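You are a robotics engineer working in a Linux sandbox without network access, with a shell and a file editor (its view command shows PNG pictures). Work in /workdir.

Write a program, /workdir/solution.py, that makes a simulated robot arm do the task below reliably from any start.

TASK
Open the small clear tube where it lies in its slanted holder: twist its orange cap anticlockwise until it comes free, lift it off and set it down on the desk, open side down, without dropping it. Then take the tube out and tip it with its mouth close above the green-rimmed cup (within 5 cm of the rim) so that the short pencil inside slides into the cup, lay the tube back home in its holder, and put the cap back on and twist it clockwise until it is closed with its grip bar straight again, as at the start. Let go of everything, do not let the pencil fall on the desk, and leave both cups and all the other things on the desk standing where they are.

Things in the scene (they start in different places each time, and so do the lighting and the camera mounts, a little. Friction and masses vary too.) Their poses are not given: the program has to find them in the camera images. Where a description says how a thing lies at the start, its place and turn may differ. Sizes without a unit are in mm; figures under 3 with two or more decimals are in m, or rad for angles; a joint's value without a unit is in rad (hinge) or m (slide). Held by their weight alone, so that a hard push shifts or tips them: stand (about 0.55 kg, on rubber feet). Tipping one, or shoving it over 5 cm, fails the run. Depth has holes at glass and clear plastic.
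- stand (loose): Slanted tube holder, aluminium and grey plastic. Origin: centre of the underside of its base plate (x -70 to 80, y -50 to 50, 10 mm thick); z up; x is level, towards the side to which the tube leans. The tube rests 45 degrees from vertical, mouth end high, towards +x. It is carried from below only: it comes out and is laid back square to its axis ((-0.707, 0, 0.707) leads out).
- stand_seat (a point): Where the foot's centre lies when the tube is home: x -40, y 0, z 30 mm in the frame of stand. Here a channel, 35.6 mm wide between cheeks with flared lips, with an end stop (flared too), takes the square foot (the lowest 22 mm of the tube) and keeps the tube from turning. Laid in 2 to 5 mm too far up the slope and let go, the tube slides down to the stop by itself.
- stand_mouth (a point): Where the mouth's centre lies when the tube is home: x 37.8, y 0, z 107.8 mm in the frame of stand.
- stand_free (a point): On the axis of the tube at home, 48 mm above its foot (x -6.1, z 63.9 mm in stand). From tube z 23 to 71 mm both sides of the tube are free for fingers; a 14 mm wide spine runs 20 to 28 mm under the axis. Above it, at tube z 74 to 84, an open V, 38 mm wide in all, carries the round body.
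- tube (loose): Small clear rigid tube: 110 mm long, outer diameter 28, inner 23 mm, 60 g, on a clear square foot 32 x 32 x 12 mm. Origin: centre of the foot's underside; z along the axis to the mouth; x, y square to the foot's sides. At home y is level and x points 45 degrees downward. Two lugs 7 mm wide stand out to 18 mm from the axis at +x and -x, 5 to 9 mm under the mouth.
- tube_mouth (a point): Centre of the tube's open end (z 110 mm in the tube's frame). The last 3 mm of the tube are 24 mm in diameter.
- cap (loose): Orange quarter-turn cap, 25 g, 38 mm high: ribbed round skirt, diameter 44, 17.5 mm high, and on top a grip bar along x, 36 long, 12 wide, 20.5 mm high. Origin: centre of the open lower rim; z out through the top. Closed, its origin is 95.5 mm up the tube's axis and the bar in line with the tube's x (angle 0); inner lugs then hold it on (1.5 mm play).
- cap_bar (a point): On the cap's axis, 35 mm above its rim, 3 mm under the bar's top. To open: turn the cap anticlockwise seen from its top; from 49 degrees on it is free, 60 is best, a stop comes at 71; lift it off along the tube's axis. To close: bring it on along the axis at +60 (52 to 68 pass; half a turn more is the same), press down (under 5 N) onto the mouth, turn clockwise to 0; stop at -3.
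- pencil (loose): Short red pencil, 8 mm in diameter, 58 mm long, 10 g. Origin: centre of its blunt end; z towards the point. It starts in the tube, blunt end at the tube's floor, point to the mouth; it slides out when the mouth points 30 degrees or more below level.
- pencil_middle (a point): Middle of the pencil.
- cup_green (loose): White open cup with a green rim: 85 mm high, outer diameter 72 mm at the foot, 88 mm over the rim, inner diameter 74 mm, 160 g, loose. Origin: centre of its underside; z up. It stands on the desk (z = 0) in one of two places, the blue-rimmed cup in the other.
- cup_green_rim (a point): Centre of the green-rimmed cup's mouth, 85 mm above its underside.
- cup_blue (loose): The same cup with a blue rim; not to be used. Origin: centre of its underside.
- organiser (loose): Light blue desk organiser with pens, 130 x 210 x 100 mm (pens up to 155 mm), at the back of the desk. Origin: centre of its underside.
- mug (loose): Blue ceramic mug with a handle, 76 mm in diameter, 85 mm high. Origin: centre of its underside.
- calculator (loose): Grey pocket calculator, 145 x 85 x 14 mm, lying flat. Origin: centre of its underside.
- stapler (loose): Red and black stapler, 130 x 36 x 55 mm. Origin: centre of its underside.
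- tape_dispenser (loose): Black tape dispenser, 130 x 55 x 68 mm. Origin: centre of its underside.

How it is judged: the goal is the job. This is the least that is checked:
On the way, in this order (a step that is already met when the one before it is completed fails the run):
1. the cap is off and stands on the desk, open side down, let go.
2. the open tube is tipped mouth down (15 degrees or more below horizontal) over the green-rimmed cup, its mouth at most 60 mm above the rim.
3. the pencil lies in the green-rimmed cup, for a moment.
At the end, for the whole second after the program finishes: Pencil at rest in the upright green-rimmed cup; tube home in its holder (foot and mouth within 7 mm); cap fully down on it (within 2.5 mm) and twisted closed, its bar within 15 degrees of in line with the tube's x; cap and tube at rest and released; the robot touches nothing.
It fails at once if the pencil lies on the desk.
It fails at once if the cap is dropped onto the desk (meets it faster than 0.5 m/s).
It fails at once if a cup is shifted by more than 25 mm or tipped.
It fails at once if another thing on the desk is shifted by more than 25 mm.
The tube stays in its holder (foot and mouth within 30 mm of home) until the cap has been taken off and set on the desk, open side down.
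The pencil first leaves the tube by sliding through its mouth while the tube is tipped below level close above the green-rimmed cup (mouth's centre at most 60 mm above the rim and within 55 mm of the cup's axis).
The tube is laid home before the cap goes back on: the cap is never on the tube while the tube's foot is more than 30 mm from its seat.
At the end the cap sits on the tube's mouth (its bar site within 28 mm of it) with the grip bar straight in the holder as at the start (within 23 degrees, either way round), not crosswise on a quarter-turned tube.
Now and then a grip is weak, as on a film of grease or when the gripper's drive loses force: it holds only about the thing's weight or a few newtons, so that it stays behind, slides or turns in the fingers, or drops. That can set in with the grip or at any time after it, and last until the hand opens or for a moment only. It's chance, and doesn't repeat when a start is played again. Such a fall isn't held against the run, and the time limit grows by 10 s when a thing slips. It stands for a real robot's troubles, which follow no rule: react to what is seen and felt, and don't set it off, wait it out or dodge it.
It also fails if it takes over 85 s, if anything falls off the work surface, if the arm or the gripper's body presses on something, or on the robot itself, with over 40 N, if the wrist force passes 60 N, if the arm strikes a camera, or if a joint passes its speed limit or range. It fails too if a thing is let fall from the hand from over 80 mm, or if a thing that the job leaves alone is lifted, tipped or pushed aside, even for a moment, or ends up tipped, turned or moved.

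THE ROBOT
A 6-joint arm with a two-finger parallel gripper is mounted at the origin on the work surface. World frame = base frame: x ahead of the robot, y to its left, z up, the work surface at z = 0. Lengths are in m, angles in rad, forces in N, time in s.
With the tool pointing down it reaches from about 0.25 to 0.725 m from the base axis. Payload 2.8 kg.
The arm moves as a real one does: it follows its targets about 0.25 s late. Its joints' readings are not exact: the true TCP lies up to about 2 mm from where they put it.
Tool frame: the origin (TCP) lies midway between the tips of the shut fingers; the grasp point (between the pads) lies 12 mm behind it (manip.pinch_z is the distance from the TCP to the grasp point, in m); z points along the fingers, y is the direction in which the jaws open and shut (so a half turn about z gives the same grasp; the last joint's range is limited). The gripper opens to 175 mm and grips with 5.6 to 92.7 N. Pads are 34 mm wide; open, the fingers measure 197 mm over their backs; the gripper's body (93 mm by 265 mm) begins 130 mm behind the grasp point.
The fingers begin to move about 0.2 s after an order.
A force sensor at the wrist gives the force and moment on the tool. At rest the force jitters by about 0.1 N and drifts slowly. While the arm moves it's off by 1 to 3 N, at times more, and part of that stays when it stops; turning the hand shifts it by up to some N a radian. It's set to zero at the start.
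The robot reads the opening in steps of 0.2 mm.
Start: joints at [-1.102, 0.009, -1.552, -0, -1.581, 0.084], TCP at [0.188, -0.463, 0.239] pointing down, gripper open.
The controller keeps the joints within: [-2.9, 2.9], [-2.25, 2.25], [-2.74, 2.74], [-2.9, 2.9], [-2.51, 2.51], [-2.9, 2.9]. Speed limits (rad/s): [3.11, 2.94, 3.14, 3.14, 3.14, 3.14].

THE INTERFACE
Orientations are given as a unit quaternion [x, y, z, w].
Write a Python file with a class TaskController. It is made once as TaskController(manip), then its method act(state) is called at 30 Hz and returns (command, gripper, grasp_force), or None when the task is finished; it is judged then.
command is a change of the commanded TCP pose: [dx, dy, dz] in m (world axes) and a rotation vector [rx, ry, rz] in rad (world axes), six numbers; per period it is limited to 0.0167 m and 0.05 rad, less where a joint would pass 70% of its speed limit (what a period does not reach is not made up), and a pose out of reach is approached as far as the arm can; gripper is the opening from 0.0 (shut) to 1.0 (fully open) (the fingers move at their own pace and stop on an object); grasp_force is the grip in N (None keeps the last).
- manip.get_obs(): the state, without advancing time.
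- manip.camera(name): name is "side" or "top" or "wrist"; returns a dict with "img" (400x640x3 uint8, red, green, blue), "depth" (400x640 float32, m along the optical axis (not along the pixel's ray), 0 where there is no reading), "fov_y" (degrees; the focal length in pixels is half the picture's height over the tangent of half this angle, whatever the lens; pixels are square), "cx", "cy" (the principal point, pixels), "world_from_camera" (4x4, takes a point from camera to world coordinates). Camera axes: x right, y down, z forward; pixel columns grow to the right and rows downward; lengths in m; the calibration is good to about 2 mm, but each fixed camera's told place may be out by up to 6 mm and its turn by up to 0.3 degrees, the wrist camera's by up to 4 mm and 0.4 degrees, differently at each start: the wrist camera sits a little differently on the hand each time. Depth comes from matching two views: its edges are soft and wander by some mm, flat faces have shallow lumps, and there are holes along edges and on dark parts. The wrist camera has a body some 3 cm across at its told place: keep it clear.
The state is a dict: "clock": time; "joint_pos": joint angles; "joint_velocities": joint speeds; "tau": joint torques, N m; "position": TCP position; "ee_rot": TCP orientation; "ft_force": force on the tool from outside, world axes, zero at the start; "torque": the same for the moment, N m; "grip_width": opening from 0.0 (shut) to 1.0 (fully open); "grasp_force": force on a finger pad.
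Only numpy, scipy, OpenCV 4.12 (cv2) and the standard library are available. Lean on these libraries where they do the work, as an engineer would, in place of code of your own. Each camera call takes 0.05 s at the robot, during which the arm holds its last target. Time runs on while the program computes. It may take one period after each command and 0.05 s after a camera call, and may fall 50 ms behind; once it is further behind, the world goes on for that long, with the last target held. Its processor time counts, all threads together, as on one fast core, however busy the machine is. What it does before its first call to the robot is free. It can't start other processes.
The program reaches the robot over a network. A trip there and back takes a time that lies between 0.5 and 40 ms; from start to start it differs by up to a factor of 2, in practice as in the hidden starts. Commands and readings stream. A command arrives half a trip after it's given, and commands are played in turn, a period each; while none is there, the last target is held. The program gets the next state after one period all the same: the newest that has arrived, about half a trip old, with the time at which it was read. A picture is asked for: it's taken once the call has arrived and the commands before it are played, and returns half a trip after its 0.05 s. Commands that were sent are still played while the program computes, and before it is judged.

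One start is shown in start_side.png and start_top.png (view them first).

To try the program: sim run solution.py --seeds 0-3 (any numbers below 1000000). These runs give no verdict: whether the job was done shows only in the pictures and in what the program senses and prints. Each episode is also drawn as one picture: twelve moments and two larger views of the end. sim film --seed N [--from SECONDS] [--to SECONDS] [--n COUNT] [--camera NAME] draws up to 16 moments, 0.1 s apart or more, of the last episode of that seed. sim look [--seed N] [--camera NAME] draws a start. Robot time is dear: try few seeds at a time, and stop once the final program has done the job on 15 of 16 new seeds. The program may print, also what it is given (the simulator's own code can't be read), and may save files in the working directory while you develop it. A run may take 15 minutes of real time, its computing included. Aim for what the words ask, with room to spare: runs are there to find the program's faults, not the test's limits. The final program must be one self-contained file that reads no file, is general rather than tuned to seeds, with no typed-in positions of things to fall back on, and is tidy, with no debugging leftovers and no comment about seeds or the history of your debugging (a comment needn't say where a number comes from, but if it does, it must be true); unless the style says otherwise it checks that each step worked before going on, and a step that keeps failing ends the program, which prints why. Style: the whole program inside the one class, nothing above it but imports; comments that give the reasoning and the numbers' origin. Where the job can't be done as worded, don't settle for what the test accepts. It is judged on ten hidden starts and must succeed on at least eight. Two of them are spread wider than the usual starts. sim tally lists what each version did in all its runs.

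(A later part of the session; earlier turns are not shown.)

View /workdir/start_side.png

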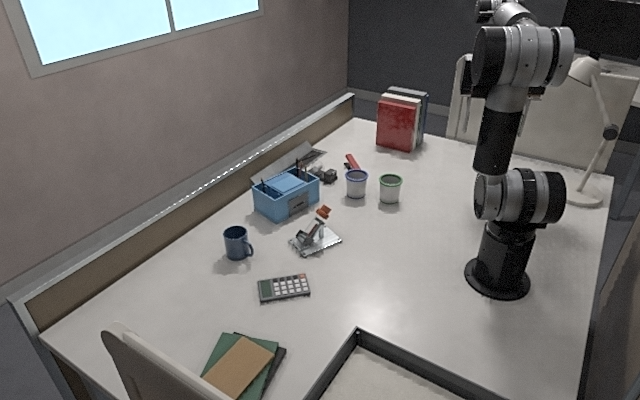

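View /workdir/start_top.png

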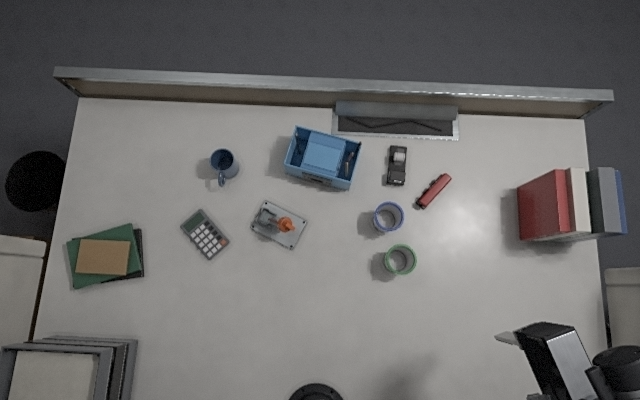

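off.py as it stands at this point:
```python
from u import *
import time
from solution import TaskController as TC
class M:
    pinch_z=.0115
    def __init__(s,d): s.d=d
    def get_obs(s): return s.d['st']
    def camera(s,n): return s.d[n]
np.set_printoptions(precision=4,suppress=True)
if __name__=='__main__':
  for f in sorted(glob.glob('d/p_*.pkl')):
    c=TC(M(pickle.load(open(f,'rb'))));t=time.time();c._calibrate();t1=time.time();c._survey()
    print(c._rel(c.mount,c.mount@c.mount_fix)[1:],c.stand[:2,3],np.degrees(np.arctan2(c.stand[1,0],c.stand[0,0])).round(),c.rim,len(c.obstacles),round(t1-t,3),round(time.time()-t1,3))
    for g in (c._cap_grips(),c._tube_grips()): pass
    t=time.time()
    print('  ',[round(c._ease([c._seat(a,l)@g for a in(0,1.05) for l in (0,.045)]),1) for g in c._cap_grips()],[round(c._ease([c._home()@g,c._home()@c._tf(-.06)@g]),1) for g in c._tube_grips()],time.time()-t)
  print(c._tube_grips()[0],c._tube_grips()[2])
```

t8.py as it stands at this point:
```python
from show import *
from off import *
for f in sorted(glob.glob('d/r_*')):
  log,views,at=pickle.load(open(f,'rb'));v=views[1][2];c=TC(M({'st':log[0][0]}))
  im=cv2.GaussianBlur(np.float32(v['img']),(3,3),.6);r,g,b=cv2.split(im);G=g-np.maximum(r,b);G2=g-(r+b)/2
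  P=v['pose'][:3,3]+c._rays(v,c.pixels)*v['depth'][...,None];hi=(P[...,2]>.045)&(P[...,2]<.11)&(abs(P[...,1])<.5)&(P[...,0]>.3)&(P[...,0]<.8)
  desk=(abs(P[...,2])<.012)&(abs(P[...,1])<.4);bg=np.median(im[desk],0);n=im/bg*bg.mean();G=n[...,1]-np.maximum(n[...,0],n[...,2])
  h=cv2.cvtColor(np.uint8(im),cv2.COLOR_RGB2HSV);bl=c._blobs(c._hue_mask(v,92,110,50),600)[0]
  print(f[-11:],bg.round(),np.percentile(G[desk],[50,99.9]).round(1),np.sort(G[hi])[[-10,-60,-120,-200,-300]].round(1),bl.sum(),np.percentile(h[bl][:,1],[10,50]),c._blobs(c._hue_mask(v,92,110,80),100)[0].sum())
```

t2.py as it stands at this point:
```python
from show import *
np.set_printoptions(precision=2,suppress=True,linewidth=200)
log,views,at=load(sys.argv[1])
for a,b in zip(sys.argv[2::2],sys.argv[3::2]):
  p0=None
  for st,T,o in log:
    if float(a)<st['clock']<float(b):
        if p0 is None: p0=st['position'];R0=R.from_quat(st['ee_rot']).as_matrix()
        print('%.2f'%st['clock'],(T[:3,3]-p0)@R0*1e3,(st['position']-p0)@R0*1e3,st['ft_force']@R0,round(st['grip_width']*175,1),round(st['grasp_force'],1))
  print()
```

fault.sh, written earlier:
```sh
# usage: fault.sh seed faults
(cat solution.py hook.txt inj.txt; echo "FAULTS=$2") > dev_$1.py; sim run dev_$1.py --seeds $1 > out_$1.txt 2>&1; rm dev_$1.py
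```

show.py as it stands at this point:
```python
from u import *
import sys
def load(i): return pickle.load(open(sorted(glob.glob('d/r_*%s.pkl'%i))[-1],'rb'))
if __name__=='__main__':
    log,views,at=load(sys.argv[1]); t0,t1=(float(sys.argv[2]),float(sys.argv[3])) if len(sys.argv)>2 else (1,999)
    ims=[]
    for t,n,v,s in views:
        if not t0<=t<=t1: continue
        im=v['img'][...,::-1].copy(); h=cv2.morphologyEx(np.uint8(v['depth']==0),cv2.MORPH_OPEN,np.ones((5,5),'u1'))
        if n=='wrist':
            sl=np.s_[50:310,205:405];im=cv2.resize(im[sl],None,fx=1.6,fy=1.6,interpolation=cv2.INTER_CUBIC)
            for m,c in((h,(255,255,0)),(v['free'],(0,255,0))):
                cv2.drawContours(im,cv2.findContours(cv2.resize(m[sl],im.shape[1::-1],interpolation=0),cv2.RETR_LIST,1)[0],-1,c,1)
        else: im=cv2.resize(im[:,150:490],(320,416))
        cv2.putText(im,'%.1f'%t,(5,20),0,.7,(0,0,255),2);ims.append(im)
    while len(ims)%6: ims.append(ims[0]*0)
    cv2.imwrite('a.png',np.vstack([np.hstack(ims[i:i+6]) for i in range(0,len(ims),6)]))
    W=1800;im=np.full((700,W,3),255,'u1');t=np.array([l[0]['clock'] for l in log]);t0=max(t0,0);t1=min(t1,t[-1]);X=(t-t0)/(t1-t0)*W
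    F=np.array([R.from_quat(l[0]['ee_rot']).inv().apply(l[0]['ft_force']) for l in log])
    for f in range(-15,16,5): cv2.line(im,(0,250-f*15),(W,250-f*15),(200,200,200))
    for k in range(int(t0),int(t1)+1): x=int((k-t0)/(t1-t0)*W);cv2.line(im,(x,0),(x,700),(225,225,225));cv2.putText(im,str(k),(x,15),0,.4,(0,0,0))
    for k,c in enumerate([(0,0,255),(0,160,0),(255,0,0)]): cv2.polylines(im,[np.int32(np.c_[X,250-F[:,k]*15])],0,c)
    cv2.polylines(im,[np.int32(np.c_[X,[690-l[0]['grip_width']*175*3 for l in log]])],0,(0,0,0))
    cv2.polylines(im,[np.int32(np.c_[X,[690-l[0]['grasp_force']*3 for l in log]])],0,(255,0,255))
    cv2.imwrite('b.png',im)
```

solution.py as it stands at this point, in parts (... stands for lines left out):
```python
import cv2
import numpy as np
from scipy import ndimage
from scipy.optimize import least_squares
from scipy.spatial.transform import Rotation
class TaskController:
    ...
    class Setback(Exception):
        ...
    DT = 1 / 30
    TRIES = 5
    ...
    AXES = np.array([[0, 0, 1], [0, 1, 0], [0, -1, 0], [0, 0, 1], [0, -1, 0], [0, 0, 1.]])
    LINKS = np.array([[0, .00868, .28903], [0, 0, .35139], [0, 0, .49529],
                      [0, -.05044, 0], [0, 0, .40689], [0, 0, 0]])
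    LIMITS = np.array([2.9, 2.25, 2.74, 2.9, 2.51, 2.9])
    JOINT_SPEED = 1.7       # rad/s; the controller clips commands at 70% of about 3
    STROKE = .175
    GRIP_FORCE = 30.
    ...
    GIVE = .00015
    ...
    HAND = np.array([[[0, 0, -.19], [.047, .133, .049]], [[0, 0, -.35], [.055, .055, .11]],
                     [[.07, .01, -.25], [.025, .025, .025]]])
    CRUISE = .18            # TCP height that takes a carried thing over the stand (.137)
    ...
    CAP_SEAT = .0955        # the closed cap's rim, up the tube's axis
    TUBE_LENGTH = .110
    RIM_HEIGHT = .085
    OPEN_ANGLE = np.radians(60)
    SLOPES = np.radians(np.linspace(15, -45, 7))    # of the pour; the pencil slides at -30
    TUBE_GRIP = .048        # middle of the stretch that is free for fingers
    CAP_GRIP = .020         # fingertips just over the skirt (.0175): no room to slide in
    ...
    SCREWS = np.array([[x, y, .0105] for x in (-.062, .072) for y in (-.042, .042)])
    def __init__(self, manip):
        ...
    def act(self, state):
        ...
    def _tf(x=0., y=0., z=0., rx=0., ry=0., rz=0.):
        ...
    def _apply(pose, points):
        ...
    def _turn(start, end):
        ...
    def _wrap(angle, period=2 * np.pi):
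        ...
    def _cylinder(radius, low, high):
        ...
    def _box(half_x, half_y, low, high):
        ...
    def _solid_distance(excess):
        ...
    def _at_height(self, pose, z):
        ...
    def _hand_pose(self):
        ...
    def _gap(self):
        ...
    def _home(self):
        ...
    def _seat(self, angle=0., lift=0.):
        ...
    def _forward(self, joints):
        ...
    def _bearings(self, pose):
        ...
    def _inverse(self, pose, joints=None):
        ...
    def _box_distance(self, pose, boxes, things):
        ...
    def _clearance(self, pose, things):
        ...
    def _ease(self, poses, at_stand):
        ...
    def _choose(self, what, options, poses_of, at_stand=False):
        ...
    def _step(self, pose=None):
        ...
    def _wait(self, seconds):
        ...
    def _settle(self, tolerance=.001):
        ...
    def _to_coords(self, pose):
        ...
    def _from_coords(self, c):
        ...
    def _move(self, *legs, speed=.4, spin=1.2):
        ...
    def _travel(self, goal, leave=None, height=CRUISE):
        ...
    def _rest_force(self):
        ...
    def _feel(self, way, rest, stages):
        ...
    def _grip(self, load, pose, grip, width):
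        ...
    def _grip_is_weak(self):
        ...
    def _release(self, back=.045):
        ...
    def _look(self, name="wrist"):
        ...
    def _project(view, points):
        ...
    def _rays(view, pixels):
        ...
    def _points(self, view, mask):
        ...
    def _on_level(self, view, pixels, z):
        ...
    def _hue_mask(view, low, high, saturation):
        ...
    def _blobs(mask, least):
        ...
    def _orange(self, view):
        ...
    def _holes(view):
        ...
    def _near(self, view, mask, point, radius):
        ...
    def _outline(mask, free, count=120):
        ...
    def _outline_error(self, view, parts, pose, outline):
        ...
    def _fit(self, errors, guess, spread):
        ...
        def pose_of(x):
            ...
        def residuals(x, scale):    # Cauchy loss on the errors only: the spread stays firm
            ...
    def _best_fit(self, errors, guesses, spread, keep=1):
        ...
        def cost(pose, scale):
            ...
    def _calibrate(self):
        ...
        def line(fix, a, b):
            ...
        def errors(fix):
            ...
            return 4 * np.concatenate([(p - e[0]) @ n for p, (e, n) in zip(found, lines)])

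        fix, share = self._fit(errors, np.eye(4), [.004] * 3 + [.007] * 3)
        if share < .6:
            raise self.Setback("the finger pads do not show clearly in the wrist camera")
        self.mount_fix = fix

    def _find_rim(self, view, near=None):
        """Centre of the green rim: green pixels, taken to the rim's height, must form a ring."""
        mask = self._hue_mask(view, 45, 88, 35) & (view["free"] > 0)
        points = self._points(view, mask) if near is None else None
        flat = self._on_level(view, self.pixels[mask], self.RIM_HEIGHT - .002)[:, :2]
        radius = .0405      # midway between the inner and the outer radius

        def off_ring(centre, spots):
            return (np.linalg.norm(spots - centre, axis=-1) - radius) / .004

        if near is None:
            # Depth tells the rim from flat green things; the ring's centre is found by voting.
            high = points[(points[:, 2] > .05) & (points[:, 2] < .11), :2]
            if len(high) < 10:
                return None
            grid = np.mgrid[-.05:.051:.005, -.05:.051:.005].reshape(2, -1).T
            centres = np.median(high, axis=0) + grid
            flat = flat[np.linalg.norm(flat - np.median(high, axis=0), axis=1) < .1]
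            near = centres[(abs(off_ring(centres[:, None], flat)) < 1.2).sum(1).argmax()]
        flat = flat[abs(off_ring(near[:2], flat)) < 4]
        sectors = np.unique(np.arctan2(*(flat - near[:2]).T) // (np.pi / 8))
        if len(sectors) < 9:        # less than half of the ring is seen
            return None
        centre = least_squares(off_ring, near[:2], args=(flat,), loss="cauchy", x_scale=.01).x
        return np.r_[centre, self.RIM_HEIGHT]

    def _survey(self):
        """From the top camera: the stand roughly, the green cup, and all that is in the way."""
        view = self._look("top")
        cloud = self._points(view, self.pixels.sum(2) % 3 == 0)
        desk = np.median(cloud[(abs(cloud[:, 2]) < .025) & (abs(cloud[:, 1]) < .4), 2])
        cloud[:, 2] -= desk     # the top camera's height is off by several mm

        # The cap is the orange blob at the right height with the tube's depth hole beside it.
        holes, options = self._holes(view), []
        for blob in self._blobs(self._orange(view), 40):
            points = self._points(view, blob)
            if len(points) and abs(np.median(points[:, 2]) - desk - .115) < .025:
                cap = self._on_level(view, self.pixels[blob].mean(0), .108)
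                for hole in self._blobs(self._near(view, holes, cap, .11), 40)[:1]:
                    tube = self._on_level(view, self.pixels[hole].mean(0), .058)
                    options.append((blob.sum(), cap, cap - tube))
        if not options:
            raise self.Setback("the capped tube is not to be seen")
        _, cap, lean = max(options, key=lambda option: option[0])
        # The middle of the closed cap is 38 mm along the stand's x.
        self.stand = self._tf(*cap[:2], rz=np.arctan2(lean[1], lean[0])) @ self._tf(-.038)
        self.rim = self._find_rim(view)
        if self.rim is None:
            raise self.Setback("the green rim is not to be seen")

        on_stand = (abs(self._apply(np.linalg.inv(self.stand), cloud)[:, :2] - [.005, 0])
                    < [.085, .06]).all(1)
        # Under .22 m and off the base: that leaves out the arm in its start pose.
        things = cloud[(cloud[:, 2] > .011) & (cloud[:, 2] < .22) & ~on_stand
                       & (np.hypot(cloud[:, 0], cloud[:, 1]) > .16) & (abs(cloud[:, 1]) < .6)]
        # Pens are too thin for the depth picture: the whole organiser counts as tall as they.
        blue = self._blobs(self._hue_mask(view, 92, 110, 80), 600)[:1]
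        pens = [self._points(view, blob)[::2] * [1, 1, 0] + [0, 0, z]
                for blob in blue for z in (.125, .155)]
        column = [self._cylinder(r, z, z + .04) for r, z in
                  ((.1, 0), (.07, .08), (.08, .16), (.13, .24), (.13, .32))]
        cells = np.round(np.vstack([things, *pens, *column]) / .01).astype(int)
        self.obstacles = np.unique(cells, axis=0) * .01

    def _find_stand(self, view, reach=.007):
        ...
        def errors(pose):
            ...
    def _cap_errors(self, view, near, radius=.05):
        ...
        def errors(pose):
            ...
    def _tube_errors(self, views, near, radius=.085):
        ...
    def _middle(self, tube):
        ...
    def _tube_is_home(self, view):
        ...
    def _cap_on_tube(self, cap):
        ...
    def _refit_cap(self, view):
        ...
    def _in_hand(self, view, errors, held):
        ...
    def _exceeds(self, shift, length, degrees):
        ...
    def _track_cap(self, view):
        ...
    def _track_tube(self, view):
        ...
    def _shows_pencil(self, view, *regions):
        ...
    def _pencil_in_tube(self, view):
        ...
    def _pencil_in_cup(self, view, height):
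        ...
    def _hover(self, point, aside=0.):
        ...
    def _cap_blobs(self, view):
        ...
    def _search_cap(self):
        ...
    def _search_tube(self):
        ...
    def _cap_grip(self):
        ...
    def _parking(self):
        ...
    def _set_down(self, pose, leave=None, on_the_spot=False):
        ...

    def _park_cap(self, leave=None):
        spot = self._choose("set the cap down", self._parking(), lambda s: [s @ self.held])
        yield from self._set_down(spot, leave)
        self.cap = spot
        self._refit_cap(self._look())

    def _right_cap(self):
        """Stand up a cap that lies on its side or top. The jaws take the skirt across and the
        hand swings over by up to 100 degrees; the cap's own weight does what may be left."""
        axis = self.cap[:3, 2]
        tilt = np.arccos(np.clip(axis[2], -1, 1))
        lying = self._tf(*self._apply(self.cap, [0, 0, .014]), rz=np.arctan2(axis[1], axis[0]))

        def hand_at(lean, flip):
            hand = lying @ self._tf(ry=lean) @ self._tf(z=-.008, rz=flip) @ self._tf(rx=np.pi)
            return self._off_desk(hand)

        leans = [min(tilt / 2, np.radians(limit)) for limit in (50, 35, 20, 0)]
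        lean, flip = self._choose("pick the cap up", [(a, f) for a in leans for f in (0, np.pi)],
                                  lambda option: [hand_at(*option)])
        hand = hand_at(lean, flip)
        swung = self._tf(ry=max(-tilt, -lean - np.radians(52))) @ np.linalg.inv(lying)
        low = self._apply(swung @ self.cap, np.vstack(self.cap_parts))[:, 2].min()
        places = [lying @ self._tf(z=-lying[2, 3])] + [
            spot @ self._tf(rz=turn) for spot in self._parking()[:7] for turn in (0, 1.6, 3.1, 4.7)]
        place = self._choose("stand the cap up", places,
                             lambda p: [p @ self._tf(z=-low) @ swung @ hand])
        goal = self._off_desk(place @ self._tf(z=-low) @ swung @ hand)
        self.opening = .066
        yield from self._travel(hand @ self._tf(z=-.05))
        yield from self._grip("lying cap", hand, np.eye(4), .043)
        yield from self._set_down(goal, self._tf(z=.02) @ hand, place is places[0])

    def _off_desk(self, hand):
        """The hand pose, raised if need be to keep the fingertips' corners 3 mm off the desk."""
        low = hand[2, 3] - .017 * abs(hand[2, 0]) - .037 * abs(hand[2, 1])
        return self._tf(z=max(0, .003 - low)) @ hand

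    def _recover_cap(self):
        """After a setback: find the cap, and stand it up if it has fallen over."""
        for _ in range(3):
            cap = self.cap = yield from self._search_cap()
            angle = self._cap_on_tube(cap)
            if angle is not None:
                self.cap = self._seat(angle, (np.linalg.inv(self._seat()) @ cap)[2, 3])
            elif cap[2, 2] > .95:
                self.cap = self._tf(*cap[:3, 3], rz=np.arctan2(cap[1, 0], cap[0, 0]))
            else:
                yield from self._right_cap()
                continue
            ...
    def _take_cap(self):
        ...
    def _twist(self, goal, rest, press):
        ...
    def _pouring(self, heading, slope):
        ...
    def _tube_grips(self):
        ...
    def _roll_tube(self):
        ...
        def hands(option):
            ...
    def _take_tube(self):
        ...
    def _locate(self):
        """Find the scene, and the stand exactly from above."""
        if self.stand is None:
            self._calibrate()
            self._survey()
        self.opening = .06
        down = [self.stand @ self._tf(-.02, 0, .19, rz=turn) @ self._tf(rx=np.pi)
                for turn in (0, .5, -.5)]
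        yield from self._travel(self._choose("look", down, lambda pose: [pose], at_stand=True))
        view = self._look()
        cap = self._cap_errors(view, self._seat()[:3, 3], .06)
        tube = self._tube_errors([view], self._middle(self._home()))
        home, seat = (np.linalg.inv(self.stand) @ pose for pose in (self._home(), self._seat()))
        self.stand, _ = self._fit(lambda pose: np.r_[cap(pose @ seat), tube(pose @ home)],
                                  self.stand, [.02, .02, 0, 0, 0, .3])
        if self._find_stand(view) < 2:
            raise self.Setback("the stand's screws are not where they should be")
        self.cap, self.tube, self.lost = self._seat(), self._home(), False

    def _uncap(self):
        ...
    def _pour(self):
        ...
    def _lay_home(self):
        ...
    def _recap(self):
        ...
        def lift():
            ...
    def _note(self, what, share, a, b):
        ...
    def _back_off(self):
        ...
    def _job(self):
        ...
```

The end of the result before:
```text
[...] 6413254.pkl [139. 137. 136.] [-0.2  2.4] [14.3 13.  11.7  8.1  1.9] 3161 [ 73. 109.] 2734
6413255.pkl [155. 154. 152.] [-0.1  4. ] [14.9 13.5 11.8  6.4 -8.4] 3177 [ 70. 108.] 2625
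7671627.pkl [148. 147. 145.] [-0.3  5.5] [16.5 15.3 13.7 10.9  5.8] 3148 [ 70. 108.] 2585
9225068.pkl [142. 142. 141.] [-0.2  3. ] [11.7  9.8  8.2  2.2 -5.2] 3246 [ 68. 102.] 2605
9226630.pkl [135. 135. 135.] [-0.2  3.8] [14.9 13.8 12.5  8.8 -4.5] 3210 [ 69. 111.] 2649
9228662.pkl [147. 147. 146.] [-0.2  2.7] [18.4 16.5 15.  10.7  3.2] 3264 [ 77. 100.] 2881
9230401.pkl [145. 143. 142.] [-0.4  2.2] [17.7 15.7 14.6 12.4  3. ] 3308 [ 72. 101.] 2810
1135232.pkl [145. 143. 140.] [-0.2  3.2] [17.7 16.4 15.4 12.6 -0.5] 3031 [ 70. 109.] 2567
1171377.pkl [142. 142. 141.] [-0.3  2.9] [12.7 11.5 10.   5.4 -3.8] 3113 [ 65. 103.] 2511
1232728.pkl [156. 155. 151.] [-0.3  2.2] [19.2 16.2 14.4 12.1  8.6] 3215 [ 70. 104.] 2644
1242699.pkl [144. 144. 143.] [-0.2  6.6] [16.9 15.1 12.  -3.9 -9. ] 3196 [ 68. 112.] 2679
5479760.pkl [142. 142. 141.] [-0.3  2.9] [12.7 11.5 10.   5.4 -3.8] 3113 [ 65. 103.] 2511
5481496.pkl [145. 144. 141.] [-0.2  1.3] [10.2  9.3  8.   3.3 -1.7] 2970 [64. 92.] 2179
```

```bash
cd /workdir; sim film --seed 13 --from 26.5 --to 27.7 --n 12 --camera wrist; sim film --seed 13 --from 20 --to 27.7 --n 6 --camera side
```

View /workdir/pics/part_3_13.png

View /workdir/pics/part_4_13.png

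```text
picture: /workdir/pics/part_3_13.png
picture: /workdir/pics/part_4_13.png
```

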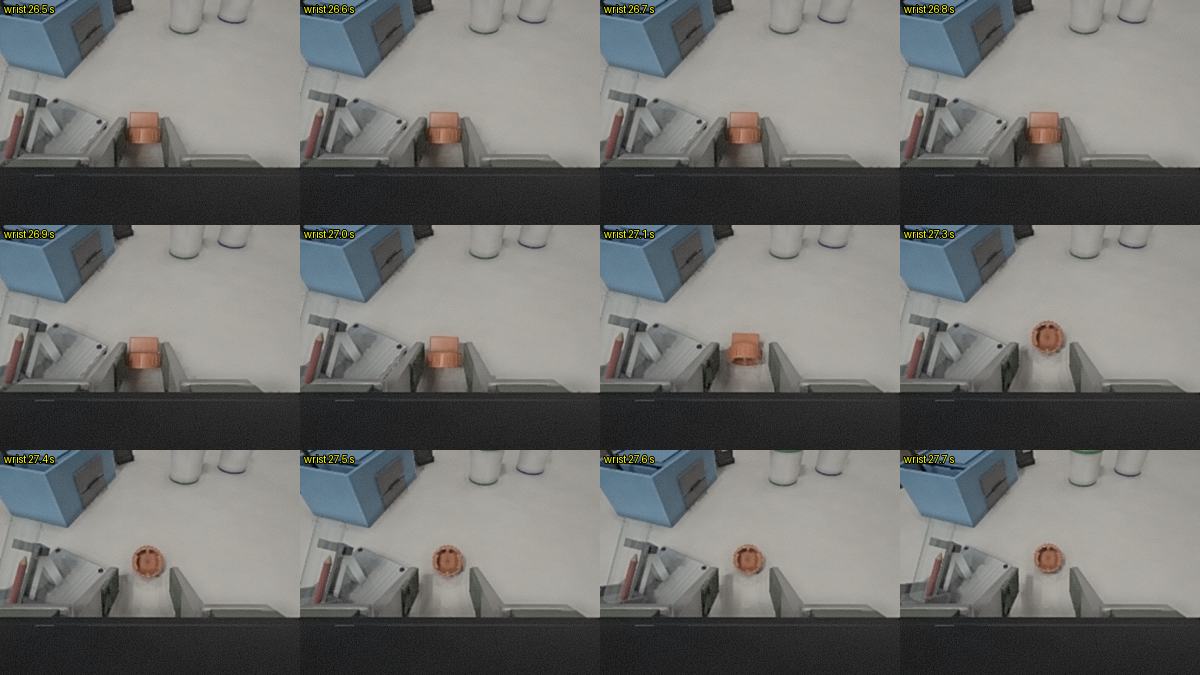

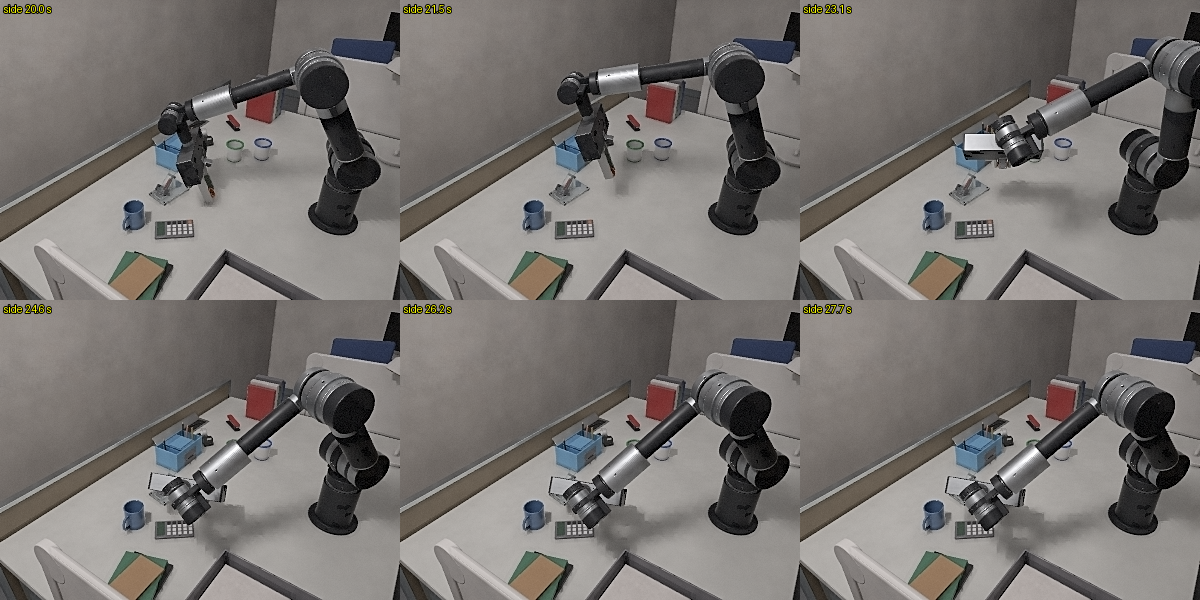

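```bash
cd /workdir; python3 - <<'E'
exec(open('ed.py').read())
between("    def _find_rim(","    def _survey(",'''    def _find_rim(self, view, near=None):
        """Centre of the green rim: green pixels, taken to the rim's height, must form a ring."""
        red, green, blue = cv2.split(cv2.GaussianBlur(np.float32(view["img"]), (3, 3), .6))
        tint = green - np.maximum(red, blue)
        tint -= np.median(tint[::8, ::8])
        tinted = (tint > 3) & (view["free"] > 0)
        tint, pixels = tint[tinted], self.pixels[tinted]
        flat = self._on_level(view, pixels, self.RIM_HEIGHT - .002)[:, :2]

        def off_ring(centre, spots):    # .0405 is midway between the inner and outer radius
            return (np.linalg.norm(spots - centre, axis=-1) - .0405) / .004

        if near is None:    # depth tells the rim from flat green things
            z = view["pose"][2, 3] + self._rays(view, pixels)[:, 2] * view["depth"][tinted]
            likely = (z > .055) & (z < .11)
        else:
            likely = abs(off_ring(near[:2], flat)) < 4
        if likely.sum() < 30:
            return None
        # Glare washes colours out, so the threshold is half of what the rim itself shows.
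        strong = tint > np.sort(tint[likely])[-20] / 2
        if near is None:    # the centre is found by voting
            spots = flat[likely & strong]
            grid = np.mgrid[-.06:.061:.005, -.06:.061:.005].reshape(2, -1).T + np.median(spots, 0)
            near = grid[(abs(off_ring(grid[:, None], spots)) < 1.5).sum(1).argmax()]
        flat = flat[strong & (abs(off_ring(near[:2], flat)) < 4)]
        if len(np.unique(np.arctan2(*(flat - near[:2]).T) // (np.pi / 8))) < 9:
            return None     # no more than half of a ring
        centre = least_squares(off_ring, near[:2], args=(flat,), loss="cauchy", x_scale=.01).x
        return np.r_[centre, self.RIM_HEIGHT]

''')
rep("self._hue_mask(view, 92, 110, 80)","self._hue_mask(view, 92, 110, 60)")
rep("        if self.stand is None:\n","        if self.obstacles is None:\n")
between("    def _right_cap(","    def _off_desk(",'''    def _right_cap(self):
        """Stand up a cap that lies on its side or top: the jaws take the skirt across, and the
        hand leans one way to pick it up and the other way to put it down. Let go within 30
        degrees of upright the cap drops onto its rim; it would topple at about 50."""
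        axis = self.cap[:3, 2]
        tilt = np.degrees(np.arccos(np.clip(axis[2], -1, 1)))
        middle = self._apply(self.cap, [0, 0, .014])
        here = self._tf(*middle[:2], rz=np.arctan2(axis[1], axis[0]))
        cap = np.linalg.inv(here) @ self.cap

        def hands(place, lean, swing, flip):
            """Hand poses for the pick-up here and for the release at place."""
            hand = self._off_desk(self._tf(z=middle[2], ry=np.radians(lean))
                                  @ self._tf(z=-.008, rz=flip) @ self._tf(rx=np.pi))
            swung = self._tf(z=middle[2], ry=-np.radians(swing)) @ self._tf(z=-middle[2])
            low = self._apply(swung @ cap, np.vstack(self.cap_parts))[:, 2].min()
            return here @ hand, self._off_desk(place @ self._tf(z=-low) @ swung @ hand)

        picks = [(min(lean, tilt / 2), flip) for lean in (52, 40, 20, 0) for flip in (0, np.pi)]
        lean, flip = self._choose("pick the cap up", picks,
                                  lambda pick: hands(here, pick[0], 0, pick[1])[:1])
        swing = min(tilt, max(lean + 50, min(tilt - 25, lean + 60)))
        places = [here] + [spot @ self._tf(rz=turn) for spot in self._parking()[:7]
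                           for turn in (0, 1.6, 3.1, 4.7)]
        if lean < 40 and tilt - swing > 30:
            # Too cramped to lean: move it as it lies to where the next try has room.
            swing = 0
            place = self._choose("move the cap", places[1:], lambda p: [
                hands(p, lean, 0, flip)[1], hands(p, 52, 0, flip)[1]])
        else:
            place = self._choose("stand the cap up", places,
                                 lambda p: hands(p, lean, swing, flip)[1:])
        start, end = hands(place, lean, swing, flip)
        self.opening = .066
        yield from self._travel(start @ self._tf(z=-.05))
        yield from self._grip("lying cap", start, np.eye(4), .043)
        yield from self._set_down(end, self._tf(z=.02) @ start, place is here)

''')
save()
s=open('hook.txt').read()
s=s.replace("s._views.append((s.state['clock'],name,v,s.state))","s._views.append((s.state['clock'],name,{**v,'depth':v['depth'].astype('f2')},s.state))").replace("_pk.dump((s._log,s._views,","_pk.dump((s._log,s._views[-38:],").replace("len(s._log)%300==0","len(s._log)%2300==0")
open('hook.txt','w').write(s)
s=open('show.py').read()
s=s.replace("def load(i): return pickle.load(open(sorted(glob.glob('d/r_*%s.pkl'%i))[-1],'rb'))","""def load(i):
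    d=pickle.load(open(sorted(glob.glob('d/r_*%s.pkl'%i))[-1],'rb'))
    for t,n,v,s in d[1]: v['depth']=v['depth'].astype('f4');v.pop('orange',None)
    return d""")
open('show.py','w').write(s)
E
cat > t8.py <<'E'
from show import *
from off import *
for f in sorted(glob.glob('d/r_*')):
  log,views,at=pickle.load(open(f,'rb'));c=TC(M({'st':log[0][0]}));c.__dict__.update(at)
  r=c._find_rim(views[1][2]);print(r,at.get('rim'),[c._find_rim(v,r) for t,n,v,s in views if n=='wrist' and np.linalg.norm(s['position']-r)<.12][:1])
E
python3 t8.py; sed -i 's/echo "FAULTS=$2"/echo "FAULTS=$2; $3"/' fault.sh
sh fault.sh 13 "[(1,3.9)]" "TaskController.TRIES=2" & sh fault.sh 15 "[(3,2.8)]" "TaskController.TRIES=2" & sh fault.sh 14 "[(2,8.3)]" "TaskController.TRIES=3" & wait; cat out_1[345].txt
```

```text
[ 0.5436 -0.0935  0.085 ] [ 0.5388 -0.0931  0.085 ] [array([ 0.5387, -0.0932,  0.085 ])]
[ 0.5895 -0.2555  0.085 ] [ 0.5851 -0.2515  0.085 ] [array([ 0.5851, -0.2514,  0.085 ])]
[ 0.5597 -0.2166  0.085 ] [ 0.5634 -0.22    0.085 ] [array([ 0.5631, -0.2201,  0.085 ])]
[ 0.5421 -0.3301  0.085 ] [ 0.5425 -0.3308  0.085 ] []
[ 0.6334 -0.0859  0.085 ] [ 0.6335 -0.0859  0.085 ] [None]
[ 0.6802 -0.1981  0.085 ] [ 0.683  -0.1957  0.085 ] [array([ 0.6829, -0.1953,  0.085 ])]
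[ 0.4875 -0.3613  0.085 ] [ 0.4859 -0.3591  0.085 ] [array([ 0.4862, -0.3591,  0.085 ])]
[ 0.6181 -0.1266  0.085 ] [ 0.6192 -0.1192  0.085 ] [array([ 0.6191, -0.1196,  0.085 ])]
[ 0.679  -0.1418  0.085 ] [ 0.6795 -0.1428  0.085 ] [None]
[ 0.6739 -0.0739  0.085 ] [ 0.6736 -0.0748  0.085 ] [array([ 0.6735, -0.0744,  0.085 ])]
[ 0.4943 -0.3803  0.085 ] [ 0.5003 -0.3781  0.085 ] [array([ 0.5   , -0.3784,  0.085 ])]
[ 0.5488 -0.0752  0.085 ] [ 0.5498 -0.0786  0.085 ] [array([ 0.5499, -0.079 ,  0.085 ])]
[ 0.6739 -0.0739  0.085 ] [ 0.6734 -0.0748  0.085 ] [array([ 0.6733, -0.0745,  0.085 ])]
[ 0.6779 -0.1542  0.085 ] None []
seed 13: ran (31.71 s, 0.39 s of it while the program computed)
  peaks (forces smoothed over 0.04 s; joint_speed as a share of its limit): {'wrist_N': 8.27, 'joint_speed': 0.54}
  printed:
    id 17992179350258
      4.9 cap 1.00 [ 1.9 -0.5  0.4] [-0.  0.  0.]
      9.6 held 0.98 [-0.5  0.2 -0.3] [-0.   1.6  0. ]
    11.6 s, opening the tube: it slipped out of the fingers
      13.1 search 0.66 [461.4 182.2  11.1] [53.6  9.  33.9]
      14.5 search 0.92 [455.8 167.5  27.3] [ 71.3 122.   59.2]
      25.4 down 1.00 [ 0.3 -0.   1.1] [-0.  0. -0.]
      26.6 search 1.00 [478.8 121.6  27.4] [127.7  20.5  11.2]
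    30.4 s, opening the tube: it slipped out of the fingers
    Stopped: opening the tube failed 2 times.
seed 13 drawn, picture: /workdir/pics/film_30_13.png
1 run
seed 14: ran (37.64 s, 0.6 s of it while the program computed)
  peaks (forces smoothed over 0.04 s; joint_speed as a share of its limit): {'wrist_N': 5.63, 'joint_speed': 0.47}
  printed:
    id 17992179349579
      4.8 cap 1.00 [ 1.9 -0.8  0.9] [ 0.   0.  -1.8]
      9.4 held 0.90 [-0.2 -0.3 -0.3] [ 0.  1. -0.]
      11.8 held 0.93 [-0.9 -0.3 -0.2] [-0.   1.4 -0. ]
      14.2 down 1.00 [ 0.1 -0.  -0.4] [ 0.  0. -0.]
      15.3 cap 1.00 [ 0.4  0.2 -0.2] [ 0.   0.  -1.1]
      17.8 home 1.00 [ 0.1 -0.8  0.8] [0.2 0.2 0. ]
      20.0 held 0.95 [ 0.  -0.7 -1.5] [-0.   2.7 -0. ]
      20.8 held 0.97 [0.  0.  0.1] [-0.   0.3  0. ]
      23.3 held 0.93 [-0.1 -0.  -0.4] [-0.  -1.2  0. ]
      red 0
      27.1 held 0.95 [-0.1  0.   0.4] [ 0.  -0.6 -0. ]
      red 23
    29.0 s, laying the tube home: it slipped out of the fingers
      30.4 home 0.83 [ -0.1 -18.3  25.3] [-19.   -0.3  -0. ]
      33.2 search 0.99 [613.6 220.   43.5] [43.9 12.1 49.1]
    33.2 s, laying the tube home: no room to roll the tube over
      33.8 home 0.76 [  0.1 -20.2  22.1] [-20.   -0.1   0. ]
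      35.9 search 0.99 [613.6 219.9  43.1] [44.7 12.4 48.8]
    35.9 s, laying the tube home: no room to roll the tube over
    Stopped: laying the tube home failed 3 times.
seed 14 drawn, picture: /workdir/pics/film_28_14.png
1 run
seed 15: ran (49.54 s, 0.05 s of it while the program computed)
  peaks (forces smoothed over 0.04 s; joint_speed as a share of its limit): {'wrist_N': 8.44, 'joint_speed': 0.54}
  printed:
    id 17992179351127
      4.8 cap 1.00 [ 1.7 -0.5 -0.2] [-0.   0.   0.2]
      9.4 held 0.93 [-0.2 -0.4 -0.2] [ 0.  1. -0.]
      11.9 held 0.94 [-0.5 -0.3 -0.3] [-0.   0.9 -0. ]
      14.4 down 1.00 [ 0.1 -0.   0.2] [0. 0. 0.]
      15.6 cap 1.00 [ 0.4 -0.1 -0.6] [0.  0.  0.5]
      18.0 home 0.99 [0.2 1.  0.8] [0.9 0.2 0. ]
      20.2 held 0.90 [-0.1 -0.2 -1.5] [-0.  2.  0.]
      21.0 held 0.98 [ 0.   0.  -0.5] [-0.   0.1 -0. ]
      23.9 held 0.96 [0.2 0.  0.5] [0.  0.5 0. ]
      red 0
      27.8 held 0.97 [-0.1 -0.   0.1] [-0.  -0.3 -0. ]
      red 449
      30.4 held 0.97 [ 0.   0.  -0.1] [ 0.  0. -0.]
      33.0 laid 1.00 [ 3.3 -0.1  0. ] [0. 0. 0.]
      34.4 home 0.97 [ 0.2 -0.2  0.5] [-0.   0.3 -0. ]
      red 344
      36.8 cap 1.00 [-0.1  0.1 -0.2] [ 0.   0.  -0.9]
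      39.7 held 0.93 [ 0.3 -0.2 -0.5] [-0.  -0.7 -0. ]
      42.0 held 0.94 [ 0.5 -0.4 -0.3] [ 0.  -0.3 -0. ]
      press True 2.9
      48.1 cap 1.00 [ 2.1 -0.6 -3.4] [-0.   0.  -0.2]
      48.1 end 1.00 [ 1.8  0.2 -0.3] [ 0.3  0.  -0.5]
    Done.
seed 15 drawn, picture: /workdir/pics/film_29_15.png
1 run
```

```bash
cd /workdir; sim film --seed 13 --from 28.9 --to 31 --n 12 --camera wrist; python3 show.py 9349579 28 40; cp a.png a1.png; python3 show.py 9350258 12 40;python3 t2.py 9350258 29.6 30.5; python3 -c "
import cv2,numpy as np
cv2.imwrite('a.png',np.vstack([cv2.imread('a1.png'),cv2.imread('a.png')]))"; ls -t pics | head -1
```

View /workdir/a.png

View /workdir/pics/part_5_13.png

```text
picture: /workdir/pics/part_5_13.png
29.62 [ 0.16 -0.03  0.28] [0. 0. 0.] [ 0.84 -0.38 -0.44] 59.8 0.0
29.66 [ 0.16 -0.03  0.28] [-0.01  0.    0.01] [ 1.02 -0.45 -0.3 ] 57.2 0.0
29.69 [ 0.16 -0.03  0.28] [-0.01  0.    0.01] [ 0.79 -0.41 -0.46] 54.3 0.0
29.73 [ 0.16 -0.03  0.28] [-0.01  0.01  0.02] [ 0.82 -0.49 -0.49] 51.4 0.0
29.76 [ 0.16 -0.03  0.28] [-0.01  0.01  0.03] [ 0.75 -0.46 -0.26] 48.4 0.0
29.79 [ 0.16 -0.03  0.28] [-0.01  0.01  0.03] [ 0.77 -0.42 -0.51] 45.5 0.0
29.82 [ 0.16 -0.03  0.28] [-0.01  0.01  0.03] [ 0.85 -0.73 -0.54] 43.4 30.2
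29.86 [ 0.16 -0.03  0.28] [-0.02  0.01  0.03] [ 0.78 -0.44 -0.55] 43.4 30.0
29.89 [ 0.16 -0.03  0.28] [-0.01  0.01  0.03] [ 0.93 -0.57 -0.68] 43.4 30.0
29.93 [-1.01 -0.03 -0.63] [-0.02  0.01  0.03] [ 0.95 -0.45 -0.43] 43.4 30.0
29.96 [-2.75 -0.03 -2.01] [-0.01  0.01  0.03] [ 0.86 -0.52 -0.51] 43.4 30.0
29.99 [-4.48 -0.03 -3.41] [-0.02  0.01  0.03] [ 0.75 -0.47 -0.41] 43.4 30.0
30.02 [-6.19 -0.03 -4.83] [-0.02  0.02  0.03] [ 0.62 -0.26 -0.5 ] 43.5 16.8
30.06 [-7.89 -0.03 -6.26] [-0.05 -0.01 -0.01] [ 1.24 -0.27 -0.11] 44.0 5.1
30.09 [-9.57 -0.03 -7.72] [-0.2  -0.04 -0.13] [ 1.72 -0.46  0.03] 44.2 1.6
30.12 [-11.24  -0.03  -9.19] [-0.64 -0.1  -0.37] [ 2.3  -0.48  0.19] 44.4 1.0
30.16 [-12.89  -0.03 -10.68] [-1.52 -0.2  -0.76] [2.11 0.06 0.22] 44.4 0.8
30.19 [-14.53  -0.03 -12.2 ] [-2.66 -0.47 -1.3 ] [ 0.36 -0.85 -0.44] 44.4 0.8
30.23 [-14.99  -0.03 -12.82] [-3.55 -0.47 -2.07] [ 1.27 -0.2  -0.51] 44.4 0.8
30.26 [-14.85  -0.03 -12.99] [-4.39 -0.27 -3.03] [ 1.95 -0.89 -0.27] 44.2 0.8
30.29 [-14.72  -0.03 -13.16] [-5.4  -0.13 -4.11] [ 1.98 -0.21  0.2 ] 44.0 0.7
30.32 [-14.58  -0.03 -13.33] [-6.55 -0.03 -5.27] [ 1.79 -0.81 -0.81] 42.6 0.9
30.36 [-14.45  -0.03 -13.51] [-7.72  0.04 -6.43] [ 1.81 -0.07 -1.37] 39.9 0.3
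30.39 [-14.45  -0.03 -13.51] [-8.81  0.09 -7.52] [ 1.66 -1.22 -0.8 ] 35.4 0.0

part_5_13.png
```

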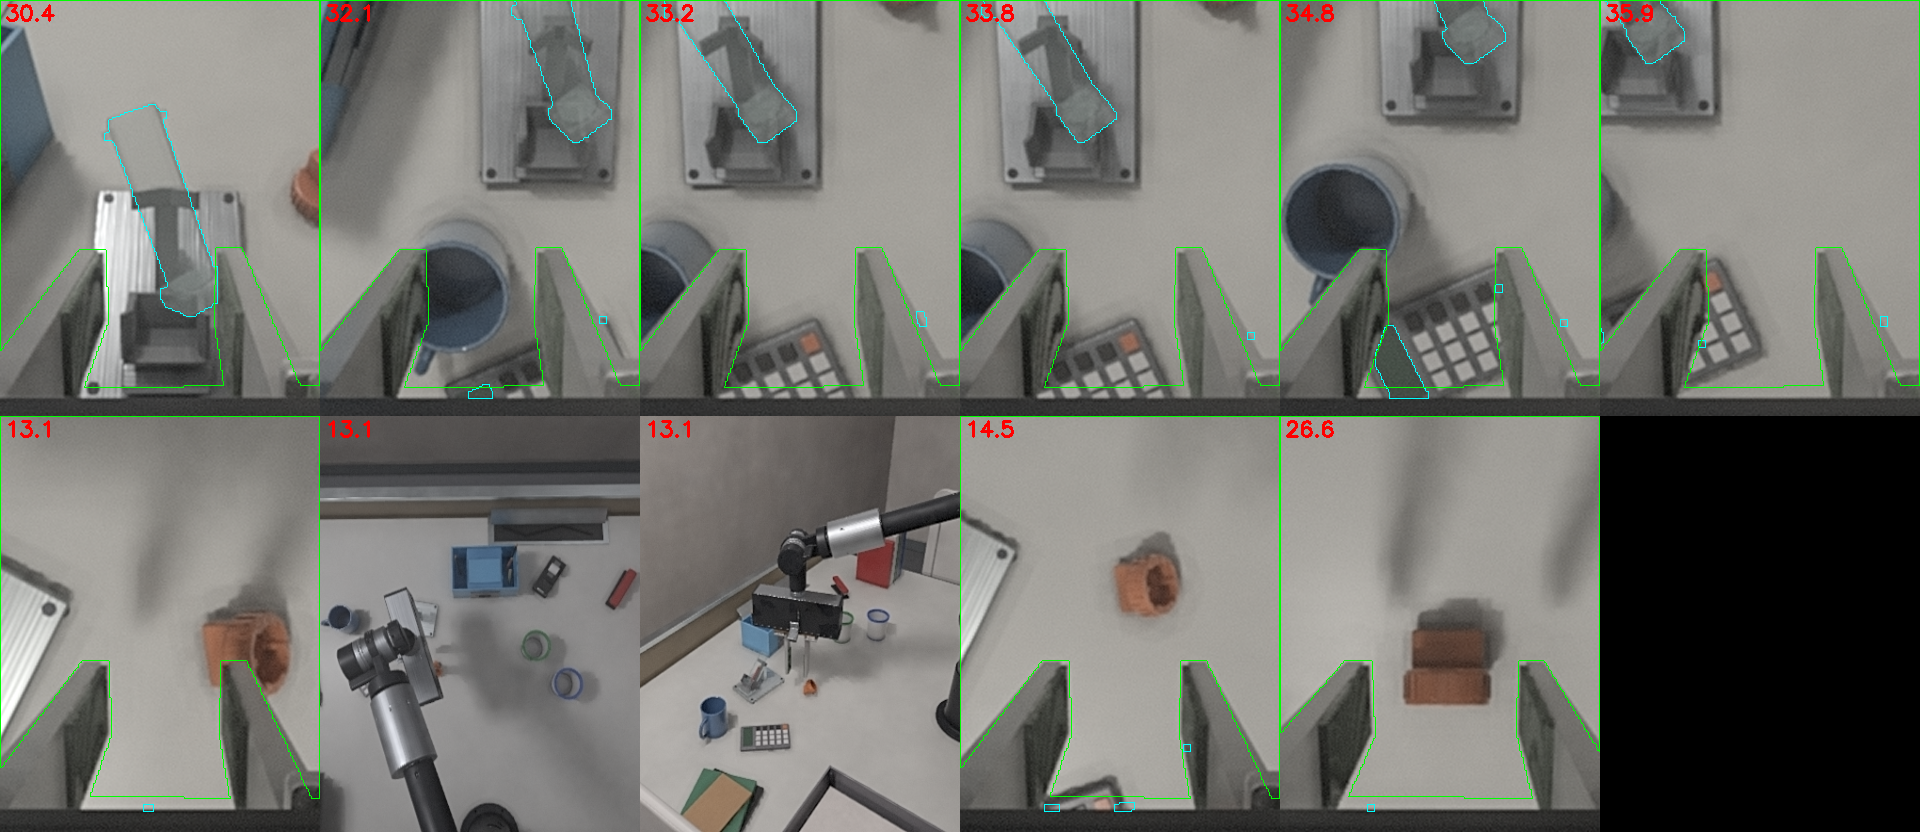

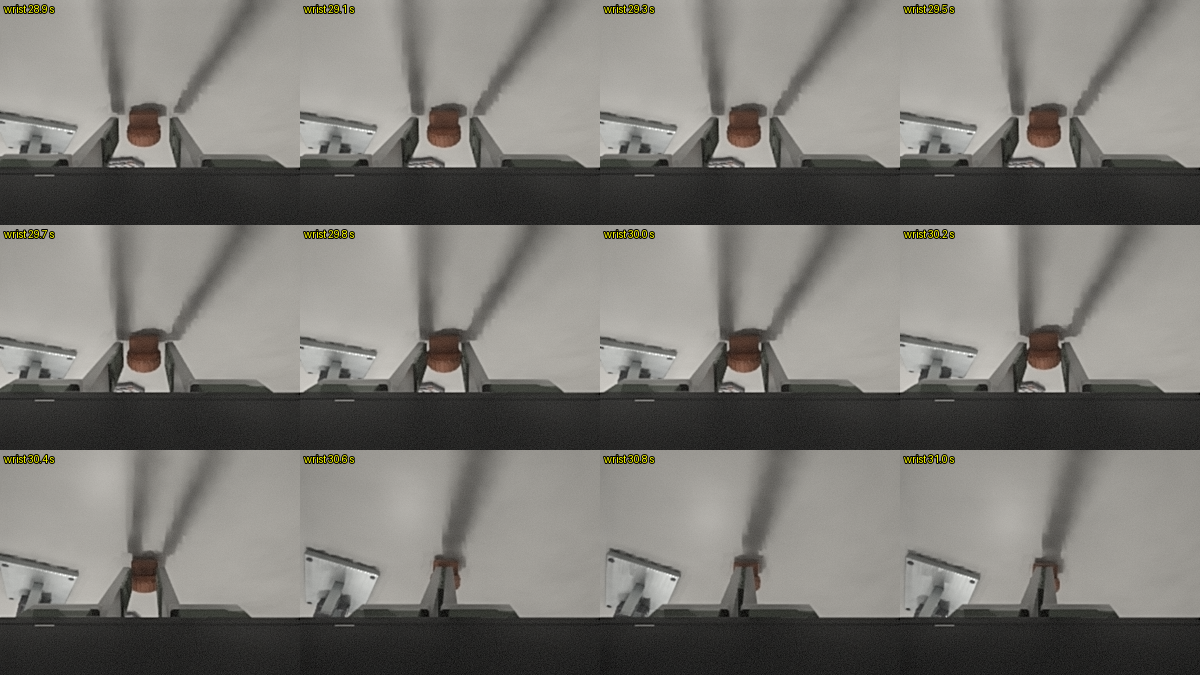

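```bash
cd /workdir; cat > t9.py <<'E'
from show import *
from off import *
log,views,at=load('9350258');c=TC(M({'st':log[0][0]}));c.__dict__.update(at)
turns = [c._tf(rz=h) @ c._tf(ry=np.radians(t)) @ c._tf(rz=np.radians(sp)) @ c._tf(z=-.016) for t,n in ((0, 1), (45, 8), (90, 12), (128, 12), (180, 1)) for h in np.linspace(0, 2 * np.pi, n, endpoint=False) for sp in (0,45,90,135)]
for t,n,v,st in views:
  if n=='wrist' and t>14:
    ce=c._cap_blobs(v)[0];e=c._cap_errors(v,ce,.04);print(t,ce)
    G=[c._tf(*ce)@x for x in turns];cost=lambda p,s:np.log1p((e(p)/s)**2).sum();G.sort(key=lambda p:cost(p,3))
    for g in G[:14]:
        t0=time.time();p,sh=c._fit(e,g,[.01]*3+[.4]*3);print(round(cost(g,3)),round(cost(p,1)),round(sh,2),c._apply(p,[0,0,.016]),p[:3,2],round(time.time()-t0,3))
    p,_=c._best_fit(e,G,[.01]*3+[.4]*3,14);print(e(p).round(1))
E
OMP_NUM_THREADS=1 python3 t9.py
```

```text
14.4917 [0.465  0.173  0.0071]
103 193 0.65 [0.4651 0.1713 0.0164] [ 0.2484 -0.8065 -0.5365] 0.178
104 153 0.73 [0.466  0.1703 0.0171] [ 0.5954 -0.3515 -0.7224] 0.159
106 213 0.62 [0.4668 0.1736 0.0168] [ 0.3725 -0.1005  0.9226] 0.127
107 68 0.92 [0.467  0.1734 0.0175] [ 0.6997  0.3734 -0.6091] 0.144
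108 193 0.66 [0.465  0.1711 0.0171] [ 0.2501 -0.8269 -0.5036] 0.13
108 166 0.72 [0.4655 0.1729 0.0179] [-0.7365 -0.5747 -0.3568] 0.114
108 195 0.61 [0.466 0.174 0.016] [-0.1208  0.1442  0.9821] 0.081
109 140 0.77 [0.4638 0.1678 0.0224] [-0.0835 -0.8365  0.5416] 0.175
109 176 0.69 [0.4652 0.172  0.0174] [-0.6161 -0.7035 -0.3544] 0.121
109 175 0.69 [0.4651 0.1719 0.0175] [-0.6067 -0.7142 -0.349 ] 0.187
110 191 0.64 [0.4657 0.172  0.0166] [ 0.4097 -0.7091 -0.5739] 0.077
111 162 0.69 [0.4639 0.1731 0.0201] [-0.5572  0.6583  0.5061] 0.133
113 71 0.91 [0.4668 0.1733 0.018 ] [ 0.723   0.3691 -0.584 ] 0.101
113 175 0.7 [0.4655 0.1727 0.0176] [-0.734  -0.5755 -0.3606] 0.114
[ 1.5  0.8  0.   0.2 -0.5 -0.5  0.1  0.3  0.5  0.8  0.3 -0.1 -0.1  0.2
 -0.4 -0.1  0.3 -0.4 -0.   0.3 -0.3  0.   0.4 -0.2  0.1  0.3  0.4  0.5
  0.5  0.4 -0.6 -0.1  1.   1.1  1.1  1.2  0.3  0.4 -0.3 -0.2 -0.2 -0.5
 -0.4 -0.1 -0.5  0.2  0.  -0.   0.1  0.3 -0.3  0.2 -0.1 -0.2 -0.  -0.4
 -0.1  0.1  1.   1.2  1.4 -0.7 -0.5  0.5 -0.1  0.5 -0.2 -0.5  1.3 -0.6
 -0.4  1.7 -0.6  0.4  1.2 -0.5 -0.5  0.2  0.4 -0.6 -0.3  1.2 -0.   3.5
 -0.6  0.1 -0.5 -0.6  0.5 -0.6  0.1 -0.4  2.  -0.2 -0.2  1.2 -0.1  2.8
 -0.2  0.2 -0.5 -0.7 -0.3  0.1 -0.6 -0.6 -0.1 -0.5  0.8  0.6 -0.5  3.
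 -0.7  0.3  2.1  0.   0.9  0.1  1.1  0.4  0.  -0.   0.6  0.5 -0.4 -0.6
 -0.3  0.5 -0.4 -0.   2.7 -0.  -0.3  3.  -0.1  3.1 -0.   0.  -0.5  0.2
  0.5 -0.6 -0.5  0.2 -0.5 -0.2 -0.6  1.5  0.2  2.  -0.  -0.5 -0.5 -0.7
  0.7 -0.  -0.5 -0.4 -0.3  0.  -0.5  0.1 -0.7  3.3 -0.2  1.4 -0.  -0.4
  0.3  0.1 -0.6 -0.4  1.4 -0.2  1.4 -0.5  0.5 -0.6  0.7 -0.6  2.2  0.8
 -0.6 -0.6  2.   0.6 -0.5 -0.2  1.5 -0.2 -0.5  0.9 -0.4  0.3 -0.4]
26.6167 [0.4838 0.1078 0.0155]
54 41 1.0 [0.483  0.1099 0.0172] [ 0.2575 -0.7318 -0.631 ] 0.082
71 39 1.0 [0.483  0.1099 0.0173] [ 0.261  -0.7328 -0.6283] 0.13
72 41 1.0 [0.483  0.1099 0.0172] [ 0.256  -0.7316 -0.6319] 0.116
75 39 1.0 [0.483  0.1099 0.0173] [ 0.263  -0.7323 -0.6282] 0.079
82 156 0.82 [0.484  0.1093 0.0171] [ 0.0964 -0.0498  0.9941] 0.121
85 41 1.0 [0.483  0.1099 0.0172] [ 0.2558 -0.7316 -0.6319] 0.095
85 95 0.89 [0.4837 0.1072 0.0203] [ 0.2671 -0.7807 -0.565 ] 0.108
86 226 0.66 [0.4863 0.1043 0.024 ] [ 0.3565 -0.6371  0.6834] 0.159
86 156 0.82 [0.484  0.1093 0.0171] [ 0.1023 -0.0487  0.9936] 0.11
88 225 0.66 [0.4861 0.1082 0.019 ] [-0.8755 -0.4833  0.0006] 0.115
89 228 0.59 [0.4833 0.1051 0.0199] [-0.1581 -0.6709  0.7245] 0.099
94 228 0.6 [0.4835 0.105  0.0201] [-0.0806 -0.6728  0.7355] 0.16
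95 39 1.0 [0.4831 0.1099 0.0173] [ 0.2653 -0.7299 -0.63  ] 0.141
95 41 1.0 [0.483  0.1099 0.0172] [ 0.2582 -0.7312 -0.6314] 0.106
[ 0.2 -0.8 -0.1  0.8  0.8  0.8  0.8  0.8  0.8 -1.  -0.1  0.9  0.9  0.9
  0.9  0.8  0.8  0.8 -0.2 -0.  -0.1  0.9 -0.2 -0.2 -0.2 -0.3 -0.3 -0.3
  0.7  0.7  0.7  0.7  0.7  0.7  0.7  0.7 -0.3 -0.2 -0.2 -0.2 -0.1 -0.1
 -0.  -1.  -0.   1.   1.  -0.   0.   0.   0.   0.1  0.1 -0.9 -1.   0.9
  0.9  1.   1.   1.   1.   1.   1.   0.  -0.8  0.2  0.2  0.2  0.2  0.2
  0.2  0.2  0.2  0.2  0.2  0.2  0.2  0.2  0.2 -0.8 -0.8 -0.8  0.2  0.4
  0.2  0.5  0.2  0.1  0.4  0.1 -0.4  0.7  0.1  0.3 -0.2  0.   0.3 -0.
  0.4  0.1  0.2 -0.7 -0.2  0.4 -0.5  0.1  0.1 -0.4 -0.1  0.3 -0.2  0.4
  0.2 -0.1  0.6  0.4  0.1  0.4  0.  -0.3 -0.2 -0.   0.1 -0.3  0.4 -0.2
  0.  -0.1 -0.2  0.8 -0.2 -0.3  0.2  0.   0.2 -0.1 -0.3  0.1 -0.  -0.8
  1.  -0.3  0.3  0.5  0.2  0.2 -0.   0.2 -0.3 -0.5 -0.3 -0.3 -0.6 -0.6
 -0.7 -0.  -0.3 -0.4 -0.7 -0.3 -0.5 -0.3 -0.4 -0.2 -0.2  0.3 -0.2  0.2
 -0.1 -0.4 -0.4 -0.2  0.4 -0.6 -0.1 -0.1  0.1  0.5  0.2 -0.  -0.6 -0.1
  0.   0.4  0.2 -0.6  0.4  0.4 -0.1 -0.  -0.1 -0.2 -0.4 -0.5  0.3 -0.3
 -0.2  0.  -0.   0.1 -0.4 -0.2 -0.6 -0.1 -0.3  0.3 -0.4 -0.5 -0.5  0.3
 -0.7 -0.5 -0.4 -0.1  0.3 -0.5  0.1  0.1 -0.2 -0.2 -0.2  0.2]
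```

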